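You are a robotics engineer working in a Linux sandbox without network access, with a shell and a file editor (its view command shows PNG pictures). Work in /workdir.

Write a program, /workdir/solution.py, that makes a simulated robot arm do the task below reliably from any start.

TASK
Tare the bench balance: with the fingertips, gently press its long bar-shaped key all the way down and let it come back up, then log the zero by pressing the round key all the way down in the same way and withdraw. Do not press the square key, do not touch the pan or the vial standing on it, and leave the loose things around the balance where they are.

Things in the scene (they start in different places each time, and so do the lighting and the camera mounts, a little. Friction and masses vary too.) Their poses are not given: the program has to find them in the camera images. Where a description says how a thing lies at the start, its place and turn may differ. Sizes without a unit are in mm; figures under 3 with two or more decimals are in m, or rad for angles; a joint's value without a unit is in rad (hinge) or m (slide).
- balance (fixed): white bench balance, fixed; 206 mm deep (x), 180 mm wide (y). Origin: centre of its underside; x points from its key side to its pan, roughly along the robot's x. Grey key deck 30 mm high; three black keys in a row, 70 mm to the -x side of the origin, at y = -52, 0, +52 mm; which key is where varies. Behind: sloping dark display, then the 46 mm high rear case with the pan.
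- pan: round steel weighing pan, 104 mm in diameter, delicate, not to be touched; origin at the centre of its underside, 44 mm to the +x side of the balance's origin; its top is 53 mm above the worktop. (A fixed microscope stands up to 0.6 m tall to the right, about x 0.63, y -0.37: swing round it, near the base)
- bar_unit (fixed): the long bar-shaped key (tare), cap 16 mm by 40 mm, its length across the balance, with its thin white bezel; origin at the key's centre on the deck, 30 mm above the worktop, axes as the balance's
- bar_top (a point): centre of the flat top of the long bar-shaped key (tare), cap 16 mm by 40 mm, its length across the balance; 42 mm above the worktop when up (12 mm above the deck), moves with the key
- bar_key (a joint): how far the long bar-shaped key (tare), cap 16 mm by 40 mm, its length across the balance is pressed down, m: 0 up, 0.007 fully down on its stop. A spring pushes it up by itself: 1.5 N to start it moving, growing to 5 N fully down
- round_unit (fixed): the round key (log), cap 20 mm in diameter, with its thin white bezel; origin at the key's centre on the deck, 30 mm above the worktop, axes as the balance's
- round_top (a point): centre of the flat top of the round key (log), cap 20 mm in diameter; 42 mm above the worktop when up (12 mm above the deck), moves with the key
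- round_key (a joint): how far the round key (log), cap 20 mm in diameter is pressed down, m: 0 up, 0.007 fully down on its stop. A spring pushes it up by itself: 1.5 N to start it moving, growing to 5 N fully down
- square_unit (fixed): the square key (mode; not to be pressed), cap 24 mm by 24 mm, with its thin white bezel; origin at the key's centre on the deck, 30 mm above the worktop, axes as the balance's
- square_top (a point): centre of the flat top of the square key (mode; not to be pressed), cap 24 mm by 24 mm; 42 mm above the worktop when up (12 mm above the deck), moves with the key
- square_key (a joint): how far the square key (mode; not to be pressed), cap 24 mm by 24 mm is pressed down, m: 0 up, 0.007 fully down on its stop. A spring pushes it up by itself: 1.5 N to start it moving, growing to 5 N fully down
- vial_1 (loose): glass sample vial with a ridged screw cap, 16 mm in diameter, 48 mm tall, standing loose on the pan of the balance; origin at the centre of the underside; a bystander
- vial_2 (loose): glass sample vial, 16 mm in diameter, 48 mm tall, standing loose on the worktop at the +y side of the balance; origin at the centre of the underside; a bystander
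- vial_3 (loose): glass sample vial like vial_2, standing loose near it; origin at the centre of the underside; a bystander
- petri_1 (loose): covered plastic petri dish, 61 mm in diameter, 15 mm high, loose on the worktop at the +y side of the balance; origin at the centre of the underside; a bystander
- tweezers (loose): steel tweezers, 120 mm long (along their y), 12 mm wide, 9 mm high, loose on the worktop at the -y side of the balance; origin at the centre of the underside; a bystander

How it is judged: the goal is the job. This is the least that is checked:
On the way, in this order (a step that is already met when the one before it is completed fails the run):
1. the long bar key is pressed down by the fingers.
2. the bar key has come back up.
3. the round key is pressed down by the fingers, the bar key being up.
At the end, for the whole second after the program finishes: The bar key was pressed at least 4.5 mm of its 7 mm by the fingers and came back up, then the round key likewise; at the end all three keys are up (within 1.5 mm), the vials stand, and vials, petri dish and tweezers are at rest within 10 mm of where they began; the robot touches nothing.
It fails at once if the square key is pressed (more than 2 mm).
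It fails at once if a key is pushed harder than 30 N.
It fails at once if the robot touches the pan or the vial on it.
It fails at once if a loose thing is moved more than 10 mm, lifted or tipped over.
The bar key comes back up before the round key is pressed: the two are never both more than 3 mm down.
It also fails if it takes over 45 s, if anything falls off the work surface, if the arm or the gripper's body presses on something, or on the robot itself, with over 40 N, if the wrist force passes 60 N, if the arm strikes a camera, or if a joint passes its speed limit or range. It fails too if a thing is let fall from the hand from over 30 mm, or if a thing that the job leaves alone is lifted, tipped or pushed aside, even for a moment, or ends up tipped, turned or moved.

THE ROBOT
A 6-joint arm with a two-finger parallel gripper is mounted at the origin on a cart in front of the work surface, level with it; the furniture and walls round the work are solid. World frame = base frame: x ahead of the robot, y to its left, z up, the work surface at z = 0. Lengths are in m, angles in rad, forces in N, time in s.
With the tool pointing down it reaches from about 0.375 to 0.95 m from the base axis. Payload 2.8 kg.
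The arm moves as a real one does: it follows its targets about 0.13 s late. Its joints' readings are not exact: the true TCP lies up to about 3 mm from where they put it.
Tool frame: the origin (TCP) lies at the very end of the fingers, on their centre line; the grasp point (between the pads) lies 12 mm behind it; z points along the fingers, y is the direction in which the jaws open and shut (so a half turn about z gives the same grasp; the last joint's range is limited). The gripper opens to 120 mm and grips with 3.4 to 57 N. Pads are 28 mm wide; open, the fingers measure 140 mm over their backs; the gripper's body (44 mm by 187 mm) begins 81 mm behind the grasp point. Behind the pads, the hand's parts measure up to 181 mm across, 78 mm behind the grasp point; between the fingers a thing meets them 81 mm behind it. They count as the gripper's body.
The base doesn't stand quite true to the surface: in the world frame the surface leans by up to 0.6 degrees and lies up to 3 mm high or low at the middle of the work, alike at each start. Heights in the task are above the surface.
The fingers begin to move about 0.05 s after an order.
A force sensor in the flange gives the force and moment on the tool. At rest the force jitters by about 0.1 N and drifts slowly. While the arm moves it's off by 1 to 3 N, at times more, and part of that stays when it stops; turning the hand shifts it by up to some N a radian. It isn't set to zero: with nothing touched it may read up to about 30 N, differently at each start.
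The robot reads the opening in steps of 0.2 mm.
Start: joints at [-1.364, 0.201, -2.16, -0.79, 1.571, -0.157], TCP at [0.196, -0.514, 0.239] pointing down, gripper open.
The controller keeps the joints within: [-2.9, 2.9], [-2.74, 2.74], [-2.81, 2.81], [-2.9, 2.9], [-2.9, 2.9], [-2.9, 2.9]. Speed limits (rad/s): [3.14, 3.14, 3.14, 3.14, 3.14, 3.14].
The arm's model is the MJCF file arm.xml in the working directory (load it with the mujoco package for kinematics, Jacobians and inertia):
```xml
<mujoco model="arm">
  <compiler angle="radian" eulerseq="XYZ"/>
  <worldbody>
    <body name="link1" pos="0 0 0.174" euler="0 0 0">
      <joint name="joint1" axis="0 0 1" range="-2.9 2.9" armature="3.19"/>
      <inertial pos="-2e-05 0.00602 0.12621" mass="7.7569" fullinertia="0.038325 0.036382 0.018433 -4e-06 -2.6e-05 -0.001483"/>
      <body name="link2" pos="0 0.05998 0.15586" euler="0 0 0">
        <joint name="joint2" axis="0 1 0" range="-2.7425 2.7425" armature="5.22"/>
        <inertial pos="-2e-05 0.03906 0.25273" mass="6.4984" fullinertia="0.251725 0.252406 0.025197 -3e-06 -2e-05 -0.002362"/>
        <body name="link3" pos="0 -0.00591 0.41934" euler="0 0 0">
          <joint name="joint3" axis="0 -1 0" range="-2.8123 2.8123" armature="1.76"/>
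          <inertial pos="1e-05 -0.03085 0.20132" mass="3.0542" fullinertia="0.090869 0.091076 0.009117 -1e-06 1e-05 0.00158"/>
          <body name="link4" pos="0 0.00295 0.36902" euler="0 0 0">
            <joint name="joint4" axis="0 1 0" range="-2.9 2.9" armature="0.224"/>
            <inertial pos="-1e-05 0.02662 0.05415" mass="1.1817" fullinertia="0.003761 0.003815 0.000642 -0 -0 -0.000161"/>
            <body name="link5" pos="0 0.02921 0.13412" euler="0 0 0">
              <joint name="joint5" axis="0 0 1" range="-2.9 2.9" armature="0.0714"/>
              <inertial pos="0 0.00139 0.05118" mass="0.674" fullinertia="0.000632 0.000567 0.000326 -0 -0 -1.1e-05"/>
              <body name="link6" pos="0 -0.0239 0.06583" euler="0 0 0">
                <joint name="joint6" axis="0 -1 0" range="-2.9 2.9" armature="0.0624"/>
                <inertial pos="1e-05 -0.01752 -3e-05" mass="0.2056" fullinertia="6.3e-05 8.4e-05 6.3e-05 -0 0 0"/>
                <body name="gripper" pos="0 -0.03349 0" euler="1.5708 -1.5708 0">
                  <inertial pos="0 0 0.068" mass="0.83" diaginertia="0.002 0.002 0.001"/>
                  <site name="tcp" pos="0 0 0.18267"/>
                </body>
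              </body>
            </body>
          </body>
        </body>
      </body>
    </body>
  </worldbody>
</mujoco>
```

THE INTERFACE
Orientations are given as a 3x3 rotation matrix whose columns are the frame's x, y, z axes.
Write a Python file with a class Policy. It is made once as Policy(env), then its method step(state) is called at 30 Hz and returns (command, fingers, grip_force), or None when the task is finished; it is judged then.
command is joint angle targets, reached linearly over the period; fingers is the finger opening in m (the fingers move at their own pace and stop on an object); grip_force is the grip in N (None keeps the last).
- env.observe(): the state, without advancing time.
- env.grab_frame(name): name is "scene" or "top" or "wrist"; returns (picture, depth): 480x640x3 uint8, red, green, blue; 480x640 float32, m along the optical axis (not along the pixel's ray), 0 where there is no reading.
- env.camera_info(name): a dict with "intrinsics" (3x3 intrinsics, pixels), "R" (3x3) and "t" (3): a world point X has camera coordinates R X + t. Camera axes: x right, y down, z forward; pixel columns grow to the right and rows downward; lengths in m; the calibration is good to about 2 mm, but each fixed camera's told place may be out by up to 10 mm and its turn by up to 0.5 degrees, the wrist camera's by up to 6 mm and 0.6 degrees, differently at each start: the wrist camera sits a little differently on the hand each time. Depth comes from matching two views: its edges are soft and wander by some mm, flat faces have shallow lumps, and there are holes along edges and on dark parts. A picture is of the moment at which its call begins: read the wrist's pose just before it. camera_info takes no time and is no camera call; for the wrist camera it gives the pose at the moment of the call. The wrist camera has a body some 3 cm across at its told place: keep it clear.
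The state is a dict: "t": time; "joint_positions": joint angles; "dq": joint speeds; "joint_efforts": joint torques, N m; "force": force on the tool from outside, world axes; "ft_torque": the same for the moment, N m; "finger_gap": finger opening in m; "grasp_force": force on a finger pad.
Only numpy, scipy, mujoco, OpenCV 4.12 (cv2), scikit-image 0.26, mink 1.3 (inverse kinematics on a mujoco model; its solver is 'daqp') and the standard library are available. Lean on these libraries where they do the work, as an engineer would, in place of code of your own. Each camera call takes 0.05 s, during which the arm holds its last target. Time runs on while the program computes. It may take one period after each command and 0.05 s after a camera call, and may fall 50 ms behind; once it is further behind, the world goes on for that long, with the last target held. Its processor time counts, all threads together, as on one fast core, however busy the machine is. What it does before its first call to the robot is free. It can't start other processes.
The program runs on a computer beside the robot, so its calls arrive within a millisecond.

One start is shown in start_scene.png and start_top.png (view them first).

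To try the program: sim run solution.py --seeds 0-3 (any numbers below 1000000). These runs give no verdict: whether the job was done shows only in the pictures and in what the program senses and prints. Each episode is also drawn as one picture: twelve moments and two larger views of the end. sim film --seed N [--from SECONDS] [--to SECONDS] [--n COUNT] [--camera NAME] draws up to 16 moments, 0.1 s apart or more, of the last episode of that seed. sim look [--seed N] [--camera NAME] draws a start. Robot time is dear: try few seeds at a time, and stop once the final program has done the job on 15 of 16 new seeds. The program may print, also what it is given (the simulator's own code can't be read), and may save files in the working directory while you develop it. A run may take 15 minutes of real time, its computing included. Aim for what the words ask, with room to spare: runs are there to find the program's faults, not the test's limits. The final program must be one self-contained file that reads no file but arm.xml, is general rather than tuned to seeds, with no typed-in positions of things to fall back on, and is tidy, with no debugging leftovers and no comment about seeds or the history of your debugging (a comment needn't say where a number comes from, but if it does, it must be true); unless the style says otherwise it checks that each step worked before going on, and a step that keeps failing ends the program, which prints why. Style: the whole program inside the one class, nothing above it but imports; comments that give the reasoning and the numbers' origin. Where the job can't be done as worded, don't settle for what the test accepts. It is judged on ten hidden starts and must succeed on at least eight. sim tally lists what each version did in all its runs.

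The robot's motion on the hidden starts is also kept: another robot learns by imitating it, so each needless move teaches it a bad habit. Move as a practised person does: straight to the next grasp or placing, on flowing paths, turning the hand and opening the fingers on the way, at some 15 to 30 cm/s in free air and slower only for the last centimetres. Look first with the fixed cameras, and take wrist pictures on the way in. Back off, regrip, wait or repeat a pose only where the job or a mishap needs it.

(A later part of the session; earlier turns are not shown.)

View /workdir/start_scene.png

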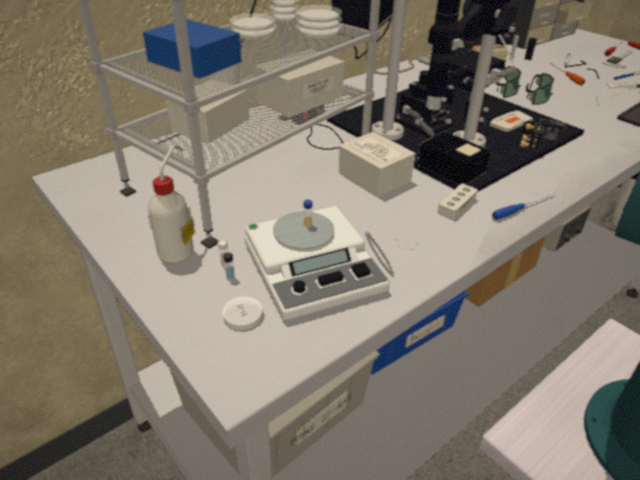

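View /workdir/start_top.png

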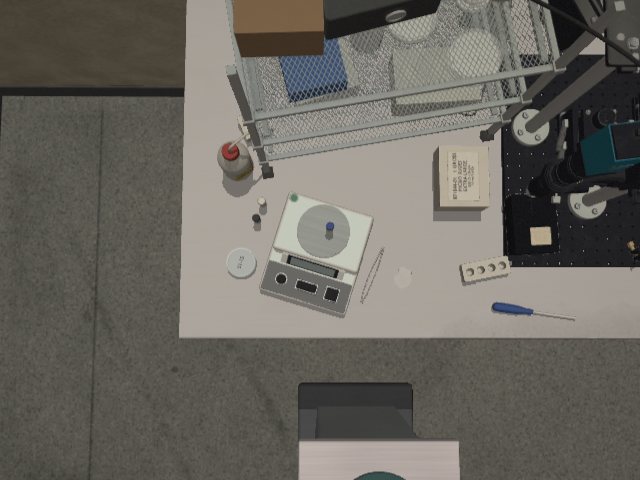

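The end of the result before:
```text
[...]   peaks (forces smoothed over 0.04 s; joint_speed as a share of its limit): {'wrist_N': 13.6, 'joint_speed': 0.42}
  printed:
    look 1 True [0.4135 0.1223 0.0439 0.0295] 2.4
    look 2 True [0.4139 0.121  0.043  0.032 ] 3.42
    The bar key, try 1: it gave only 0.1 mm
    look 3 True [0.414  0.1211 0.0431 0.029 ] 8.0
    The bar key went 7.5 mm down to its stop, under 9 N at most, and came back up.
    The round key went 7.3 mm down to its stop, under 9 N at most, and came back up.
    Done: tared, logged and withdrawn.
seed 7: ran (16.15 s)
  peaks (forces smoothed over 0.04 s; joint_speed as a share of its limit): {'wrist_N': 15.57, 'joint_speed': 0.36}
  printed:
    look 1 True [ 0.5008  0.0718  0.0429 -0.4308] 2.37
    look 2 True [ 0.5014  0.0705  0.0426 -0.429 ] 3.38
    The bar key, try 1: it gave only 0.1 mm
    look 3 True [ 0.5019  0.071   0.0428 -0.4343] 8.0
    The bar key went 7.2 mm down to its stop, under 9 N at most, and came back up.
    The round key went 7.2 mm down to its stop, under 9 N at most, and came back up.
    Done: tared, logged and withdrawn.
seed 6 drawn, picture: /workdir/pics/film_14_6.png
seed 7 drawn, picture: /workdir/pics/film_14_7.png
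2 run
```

```bash
cd /workdir; sim run solution.py --seeds 100-107
```

```text
seed 100: ran (10.58 s)
  peaks (forces smoothed over 0.04 s; joint_speed as a share of its limit): {'wrist_N': 10.61, 'joint_speed': 0.26}
  printed:
    The bar key went 7.0 mm down to its stop, under 9 N at most, and came back up.
    The round key went 7.3 mm down to its stop, under 9 N at most, and came back up.
    Done: tared, logged and withdrawn.
seed 101: ran (10.12 s)
  peaks (forces smoothed over 0.04 s; joint_speed as a share of its limit): {'wrist_N': 9.78, 'joint_speed': 0.3}
  printed:
    The bar key went 7.5 mm down to its stop, under 9 N at most, and came back up.
    The round key went 7.2 mm down to its stop, under 8 N at most, and came back up.
    Done: tared, logged and withdrawn.
seed 102: ran (10.38 s)
  peaks (forces smoothed over 0.04 s; joint_speed as a share of its limit): {'wrist_N': 9.57, 'joint_speed': 0.31}
  printed:
    The bar key went 7.3 mm down to its stop, under 9 N at most, and came back up.
    The round key went 7.2 mm down to its stop, under 9 N at most, and came back up.
    Done: tared, logged and withdrawn.
seed 103: ran (10.62 s)
  peaks (forces smoothed over 0.04 s; joint_speed as a share of its limit): {'wrist_N': 11.19, 'joint_speed': 0.29}
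  printed:
    The bar key went 7.6 mm down to its stop, under 10 N at most, and came back up.
    The round key went 7.2 mm down to its stop, under 9 N at most, and came back up.
    Done: tared, logged and withdrawn.
seed 104: ran (10.48 s)
  peaks (forces smoothed over 0.04 s; joint_speed as a share of its limit): {'wrist_N': 11.97, 'joint_speed': 0.28}
  printed:
    The bar key went 7.5 mm down to its stop, under 9 N at most, and came back up.
    The round key went 7.7 mm down to its stop, under 10 N at most, and came back up.
    Done: tared, logged and withdrawn.
seed 105: ran (10.75 s)
  peaks (forces smoothed over 0.04 s; joint_speed as a share of its limit): {'wrist_N': 10.73, 'joint_speed': 0.32}
  printed:
    The bar key went 7.0 mm down to its stop, under 9 N at most, and came back up.
    The round key went 7.4 mm down to its stop, under 10 N at most, and came back up.
    Done: tared, logged and withdrawn.
seed 106: ran (10.62 s)
  peaks (forces smoothed over 0.04 s; joint_speed as a share of its limit): {'wrist_N': 11.03, 'joint_speed': 0.25}
  printed:
    The bar key went 7.4 mm down to its stop, under 9 N at most, and came back up.
    The round key went 7.3 mm down to its stop, under 9 N at most, and came back up.
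    Done: tared, logged and withdrawn.
seed 107: ran (10.38 s)
  peaks (forces smoothed over 0.04 s; joint_speed as a share of its limit): {'wrist_N': 11.32, 'joint_speed': 0.27}
  printed:
    The bar key went 7.2 mm down to its stop, under 9 N at most, and came back up.
    The round key went 7.3 mm down to its stop, under 9 N at most, and came back up.
    Done: tared, logged and withdrawn.
seed 100 drawn, picture: /workdir/pics/film_22_100.png
seed 101 drawn, picture: /workdir/pics/film_22_101.png
seed 102 drawn, picture: /workdir/pics/film_22_102.png
seed 103 drawn, picture: /workdir/pics/film_22_103.png
seed 104 drawn, picture: /workdir/pics/film_22_104.png
seed 105 drawn, picture: /workdir/pics/film_22_105.png
seed 106 drawn, picture: /workdir/pics/film_22_106.png
seed 107 drawn, picture: /workdir/pics/film_22_107.png
8 run
```

```bash
cd /workdir; sim run solution.py --seeds 108-115 | grep -v '^  printed'; sim tally
python - <<'E'
import cv2,glob,numpy as np
fs=sorted(glob.glob('pics/film_*_1[01][0-9].png'),key=lambda f:f[-7:]);print(len(fs))
for k in range(4):
    rows=[]
    for f in fs[4*k:4*k+4]:
        im=cv2.imread(f);T=lambda i:cv2.resize(im[i//4*225+45:i//4*225+175,i%4*300+85:i%4*300+235],(346,300),interpolation=cv2.INTER_CUBIC)
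        r=np.hstack([T(0),T(4),T(7),T(11),cv2.resize(im[675:,:600],(400,300))]);cv2.putText(r,f[-7:-4],(5,25),0,.9,(0,0,255),2);rows.append(r)
    cv2.imwrite(f'dev/s{k}.png',np.vstack(rows))
E
```

View /workdir/dev/s0.png

View /workdir/dev/s1.png

View /workdir/dev/s2.png

View /workdir/dev/s3.png

```text
seed 108: ran (10.82 s)
  peaks (forces smoothed over 0.04 s; joint_speed as a share of its limit): {'wrist_N': 11.11, 'joint_speed': 0.27}
    The bar key went 7.6 mm down to its stop, under 10 N at most, and came back up.
    The round key went 7.6 mm down to its stop, under 9 N at most, and came back up.
    Done: tared, logged and withdrawn.
seed 109: ran (10.25 s)
  peaks (forces smoothed over 0.04 s; joint_speed as a share of its limit): {'wrist_N': 10.91, 'joint_speed': 0.31}
    The bar key went 7.4 mm down to its stop, under 9 N at most, and came back up.
    The round key went 7.3 mm down to its stop, under 9 N at most, and came back up.
    Done: tared, logged and withdrawn.
seed 110: ran (10.72 s)
  peaks (forces smoothed over 0.04 s; joint_speed as a share of its limit): {'wrist_N': 10.49, 'joint_speed': 0.27}
    The bar key went 7.7 mm down to its stop, under 9 N at most, and came back up.
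    The round key went 7.1 mm down to its stop, under 9 N at most, and came back up.
    Done: tared, logged and withdrawn.
seed 111: ran (10.32 s)
  peaks (forces smoothed over 0.04 s; joint_speed as a share of its limit): {'wrist_N': 10.61, 'joint_speed': 0.28}
    The bar key went 7.1 mm down to its stop, under 9 N at most, and came back up.
    The round key went 7.3 mm down to its stop, under 9 N at most, and came back up.
    Done: tared, logged and withdrawn.
seed 112: ran (10.65 s)
  peaks (forces smoothed over 0.04 s; joint_speed as a share of its limit): {'wrist_N': 10.4, 'joint_speed': 0.29}
    The bar key went 7.2 mm down to its stop, under 9 N at most, and came back up.
    The round key went 7.3 mm down to its stop, under 9 N at most, and came back up.
    Done: tared, logged and withdrawn.
seed 113: ran (10.05 s)
  peaks (forces smoothed over 0.04 s; joint_speed as a share of its limit): {'wrist_N': 10.69, 'joint_speed': 0.33}
    The bar key went 7.0 mm down to its stop, under 9 N at most, and came back up.
    The round key went 7.2 mm down to its stop, under 9 N at most, and came back up.
    Done: tared, logged and withdrawn.
seed 114: ran (10.42 s)
  peaks (forces smoothed over 0.04 s; joint_speed as a share of its limit): {'wrist_N': 10.89, 'joint_speed': 0.28}
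    The bar key went 7.6 mm down to its stop, under 9 N at most, and came back up.
    The round key went 7.3 mm down to its stop, under 10 N at most, and came back up.
    Done: tared, logged and withdrawn.
seed 115: ran (10.58 s)
  peaks (forces smoothed over 0.04 s; joint_speed as a share of its limit): {'wrist_N': 9.94, 'joint_speed': 0.27}
    The bar key went 7.2 mm down to its stop, under 9 N at most, and came back up.
    The round key went 7.3 mm down to its stop, under 9 N at most, and came back up.
    Done: tared, logged and withdrawn.
seed 108 drawn, picture: /workdir/pics/film_30_108.png
seed 109 drawn, picture: /workdir/pics/film_30_109.png
seed 110 drawn, picture: /workdir/pics/film_30_110.png
seed 111 drawn, picture: /workdir/pics/film_30_111.png
seed 112 drawn, picture: /workdir/pics/film_30_112.png
seed 113 drawn, picture: /workdir/pics/film_30_113.png
seed 114 drawn, picture: /workdir/pics/film_30_114.png
seed 115 drawn, picture: /workdir/pics/film_30_115.png
8 run
version 1, dev/cap.py: 6 runs, on seeds 0-5; peak wrist force 0 N, highest fall 0 mm, largest shift of a thing to be left alone 0 mm
version 2, dev/logged.py: 2 runs, on seeds 0-1; peak wrist force 22 N, highest fall 0 mm, largest shift of a thing to be left alone 0 mm
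version 3, dev/logged.py: 4 runs, on seeds 2-5; peak wrist force 11 N, highest fall 0 mm, largest shift of a thing to be left alone 0 mm
version 4, dev/fault.py: 2 runs, on seeds 6-7; peak wrist force 16 N, highest fall 0 mm, largest shift of a thing to be left alone 0 mm
version 5, solution.py as it stands: 16 runs, on seeds 100-115; peak wrist force 12 N, highest fall 0 mm, largest shift of a thing to be left alone 0 mm
16
```

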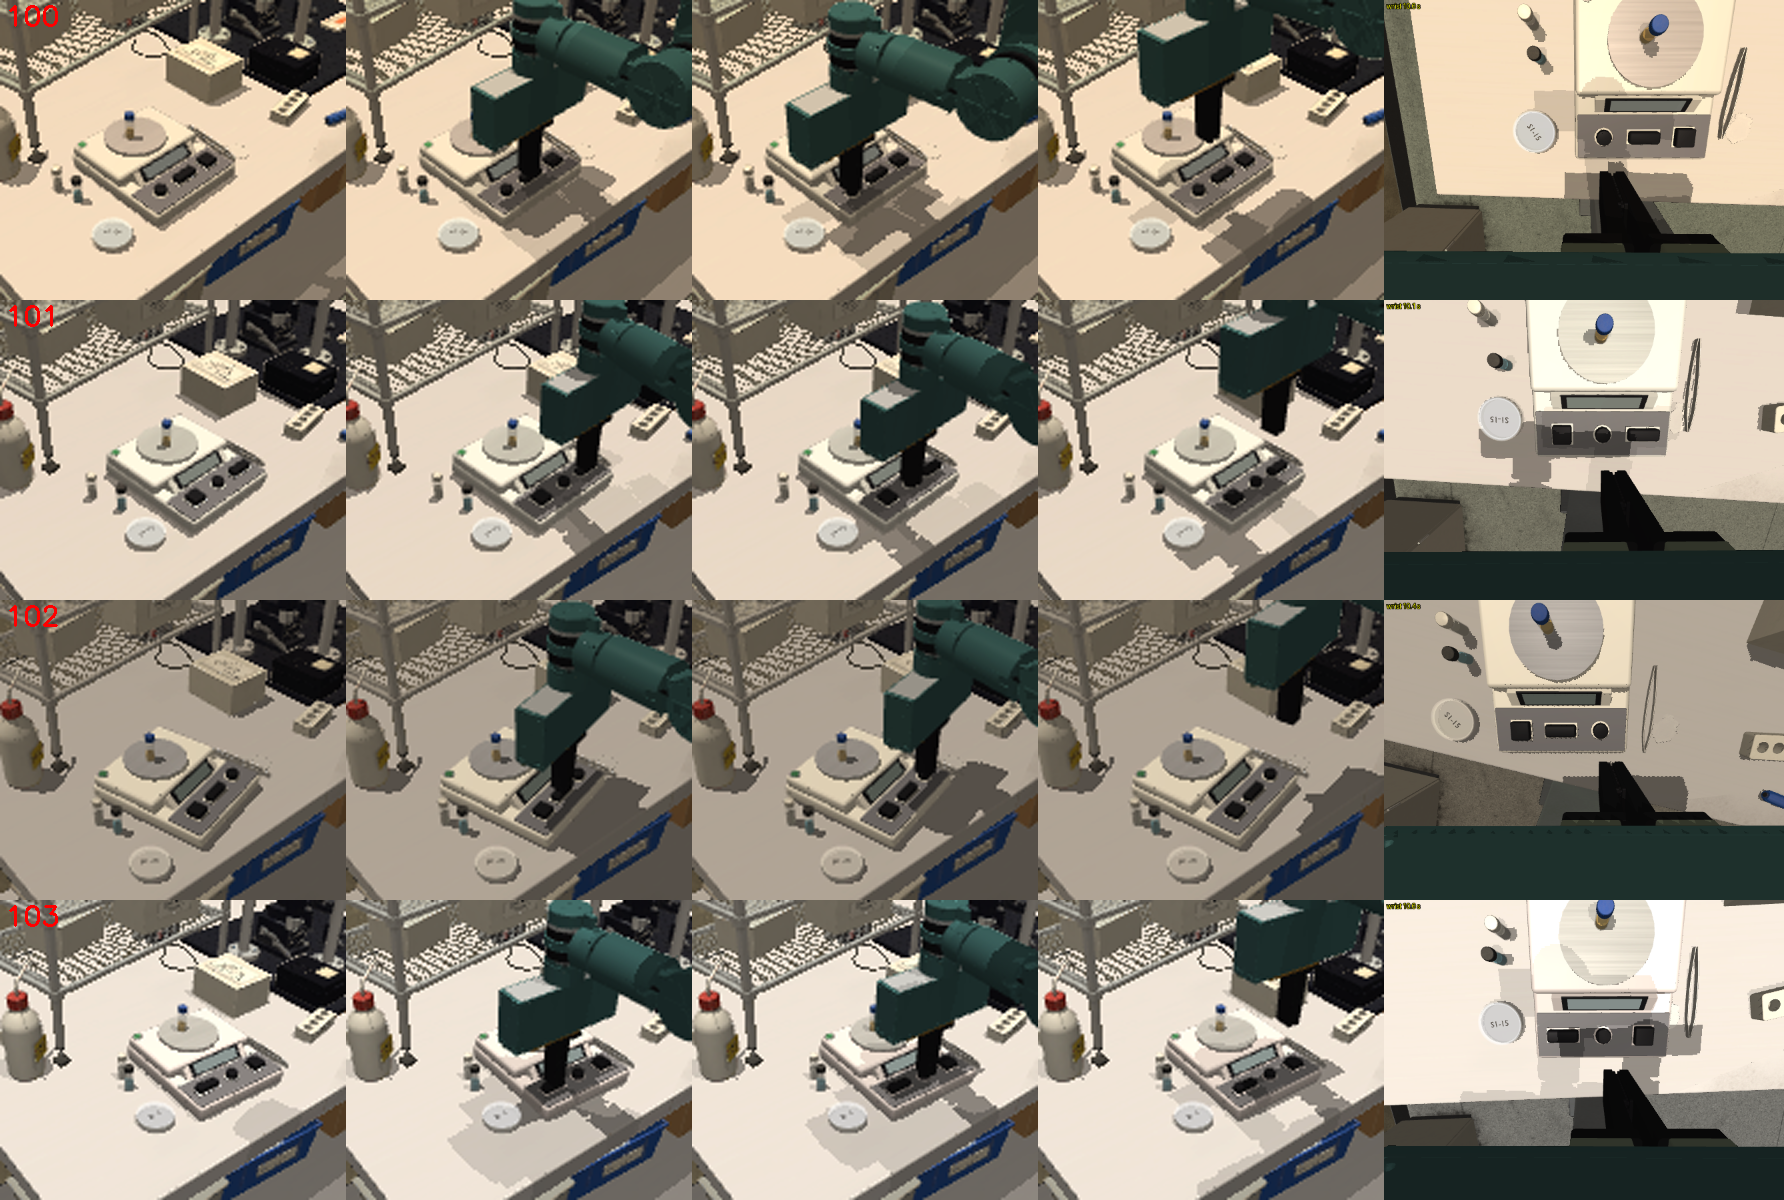

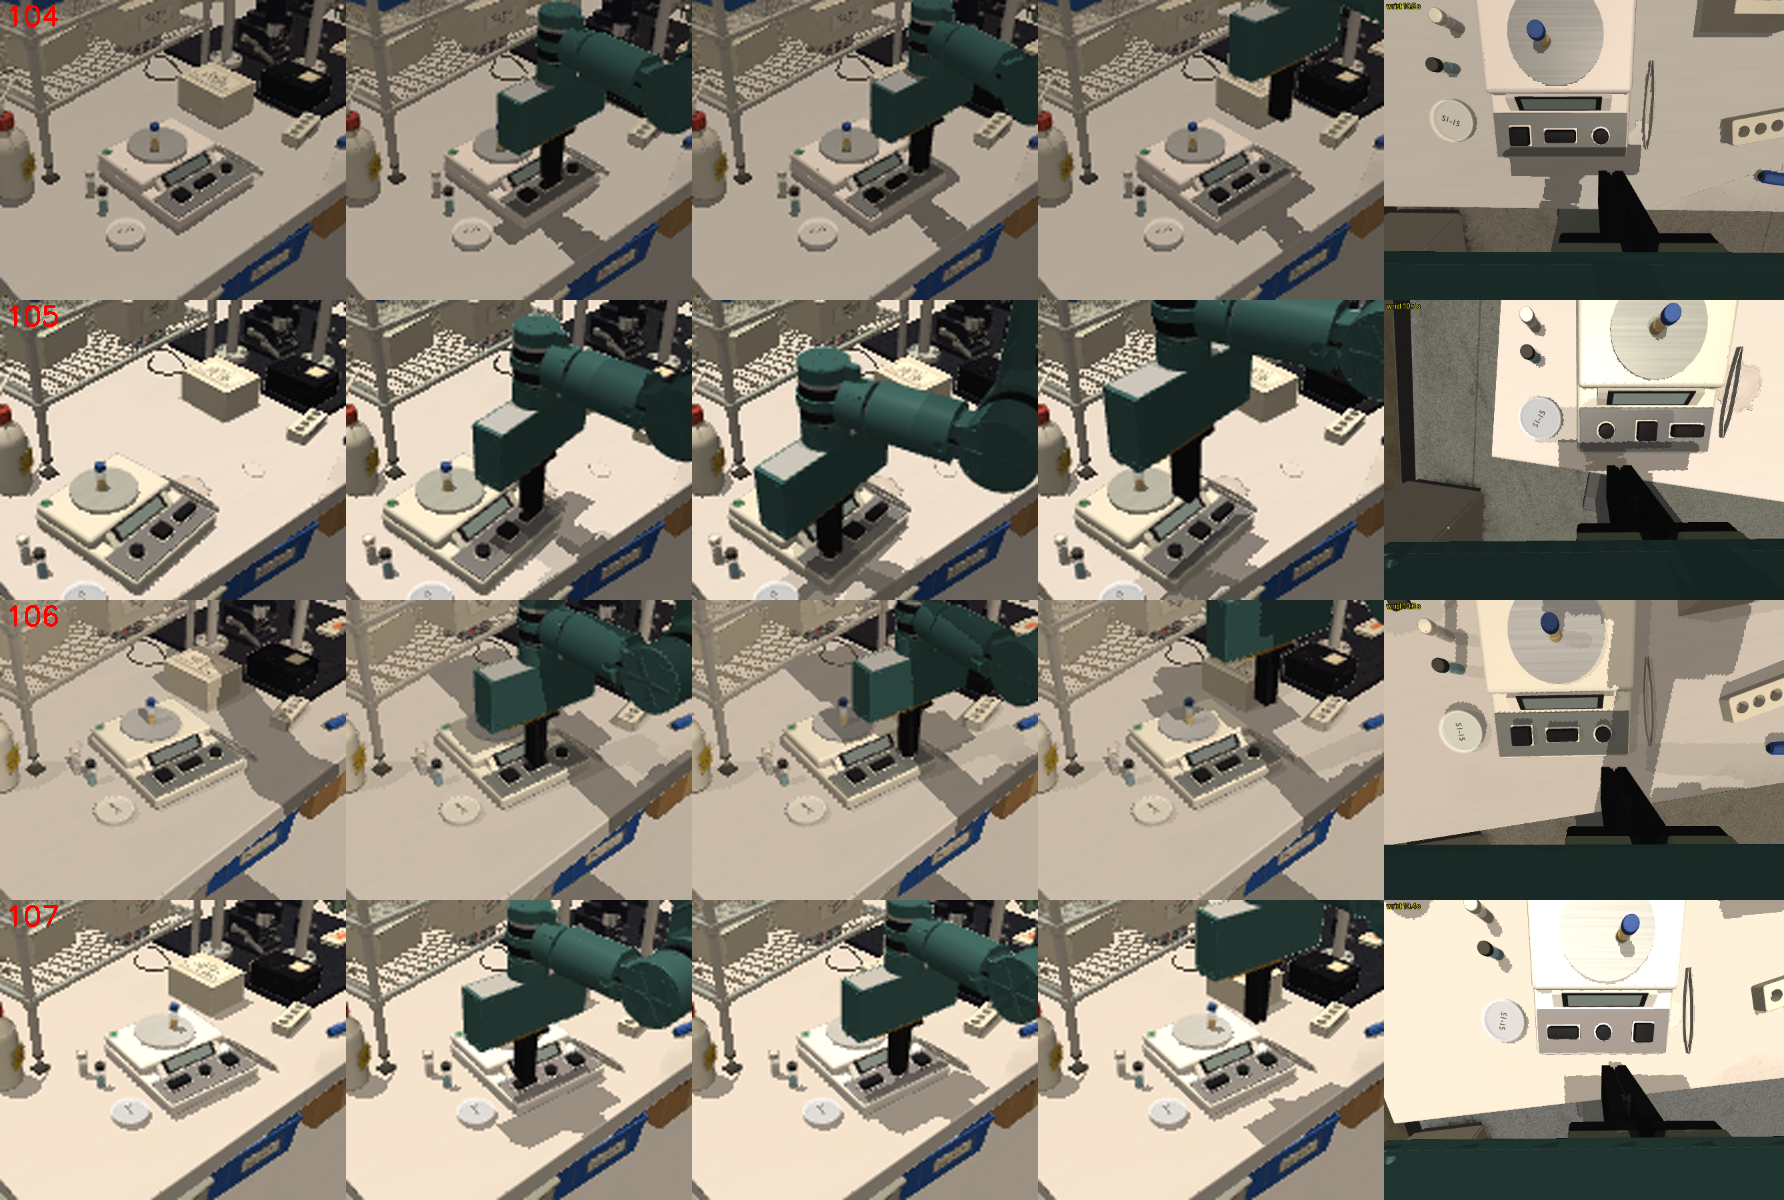

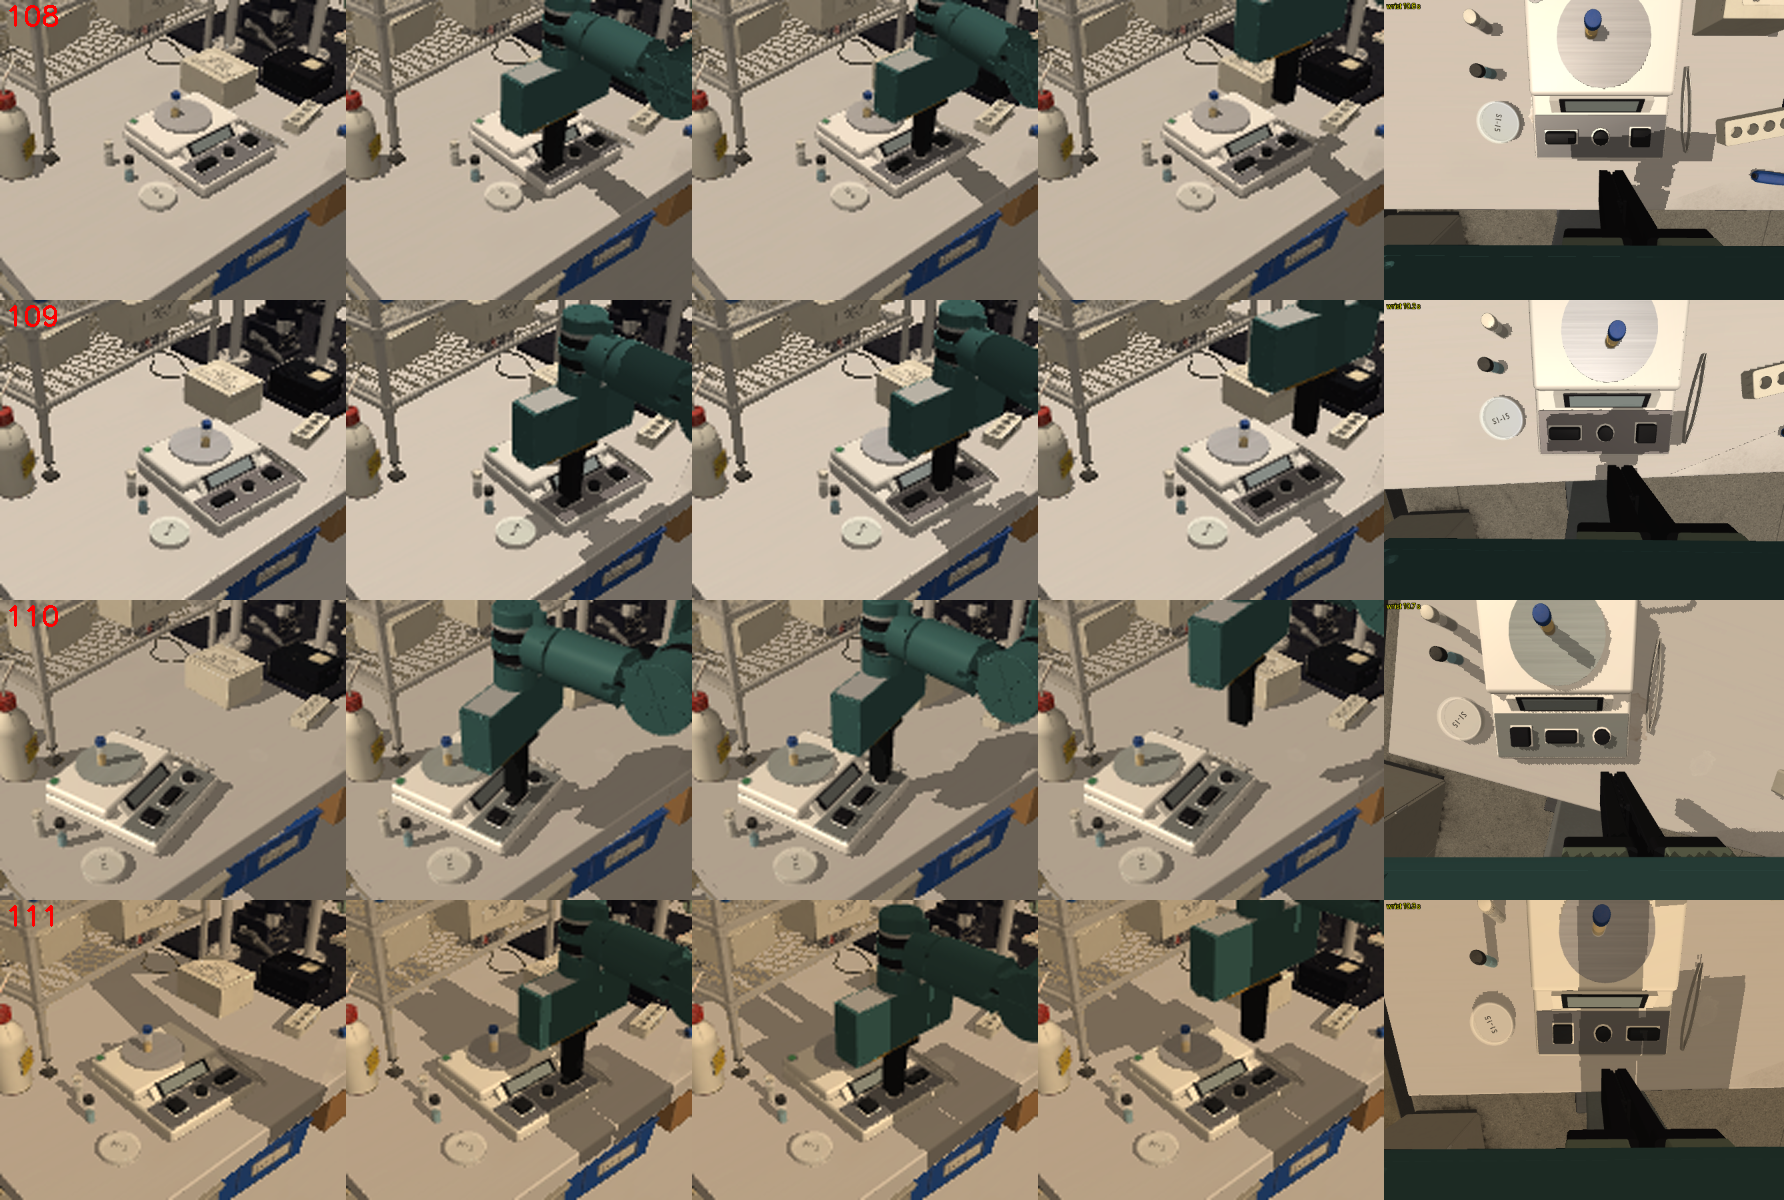

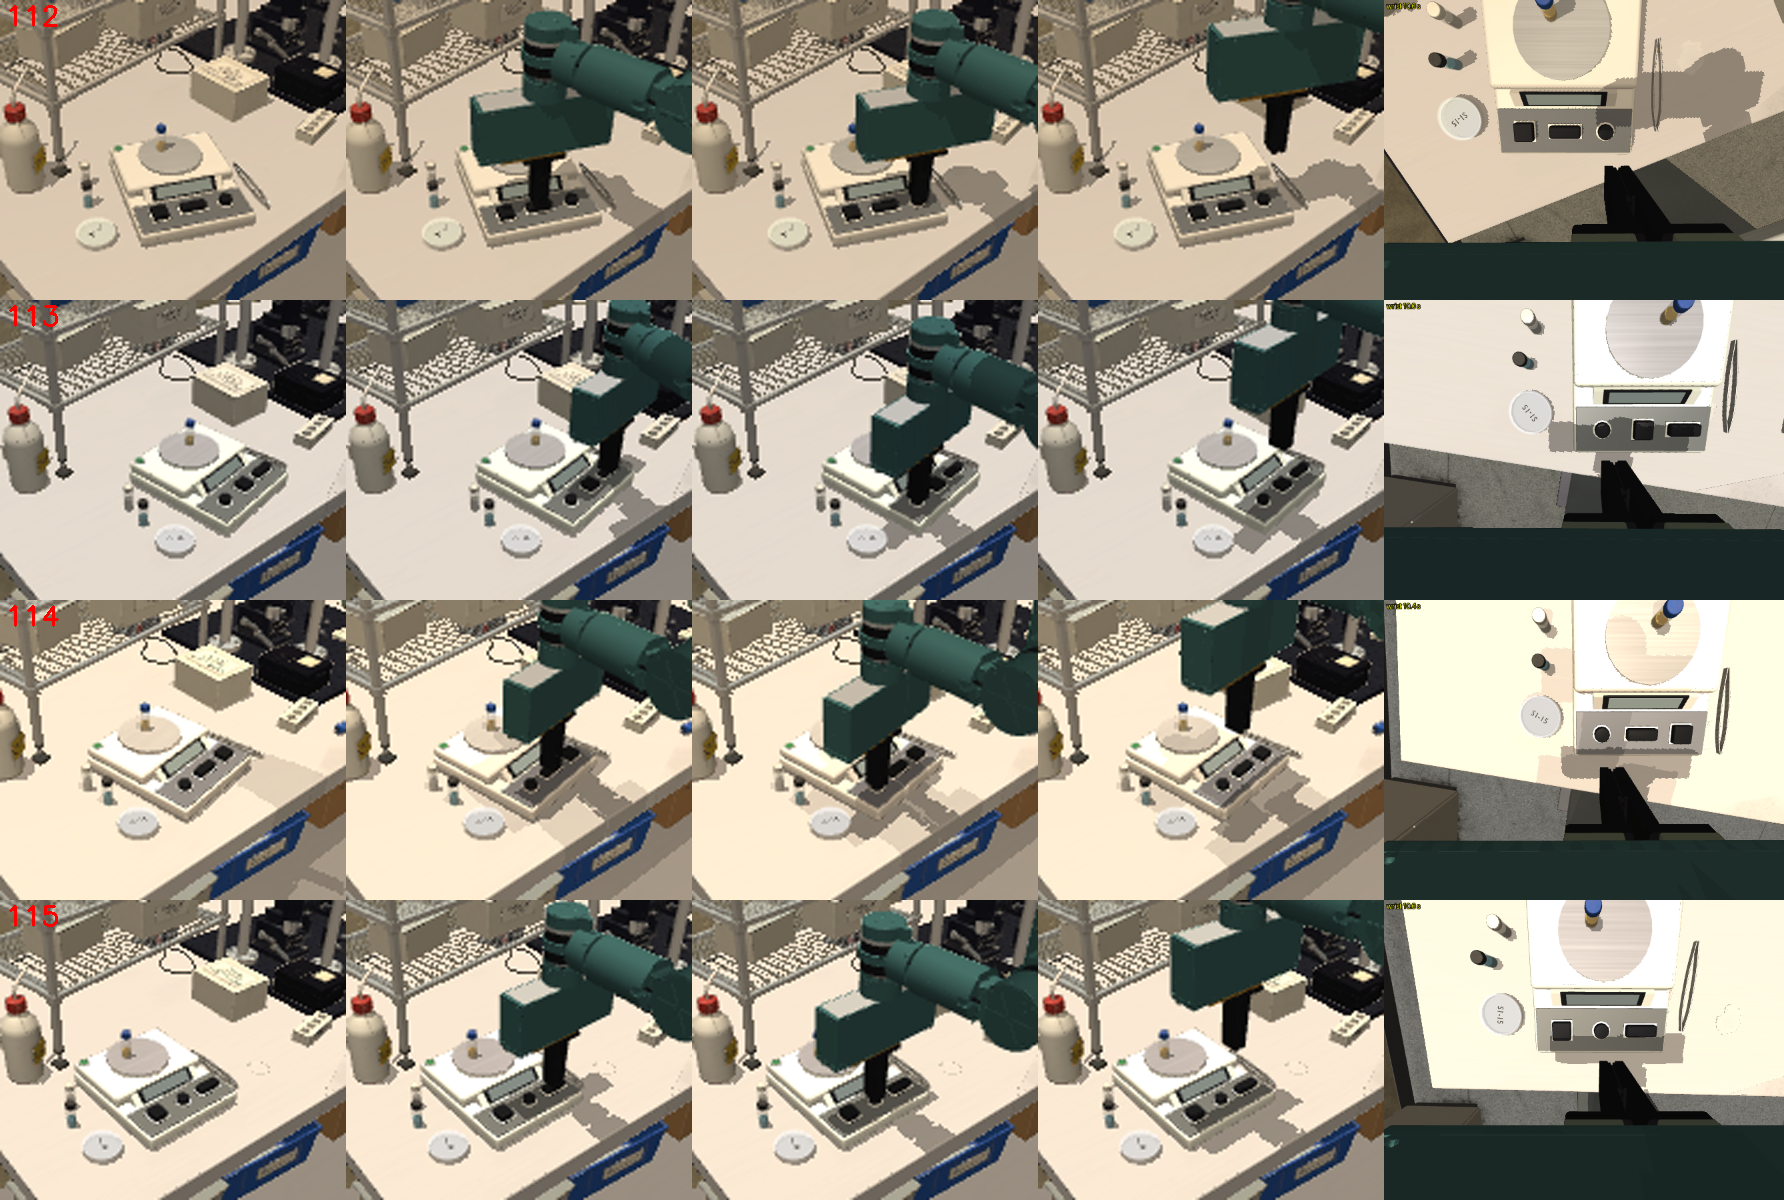

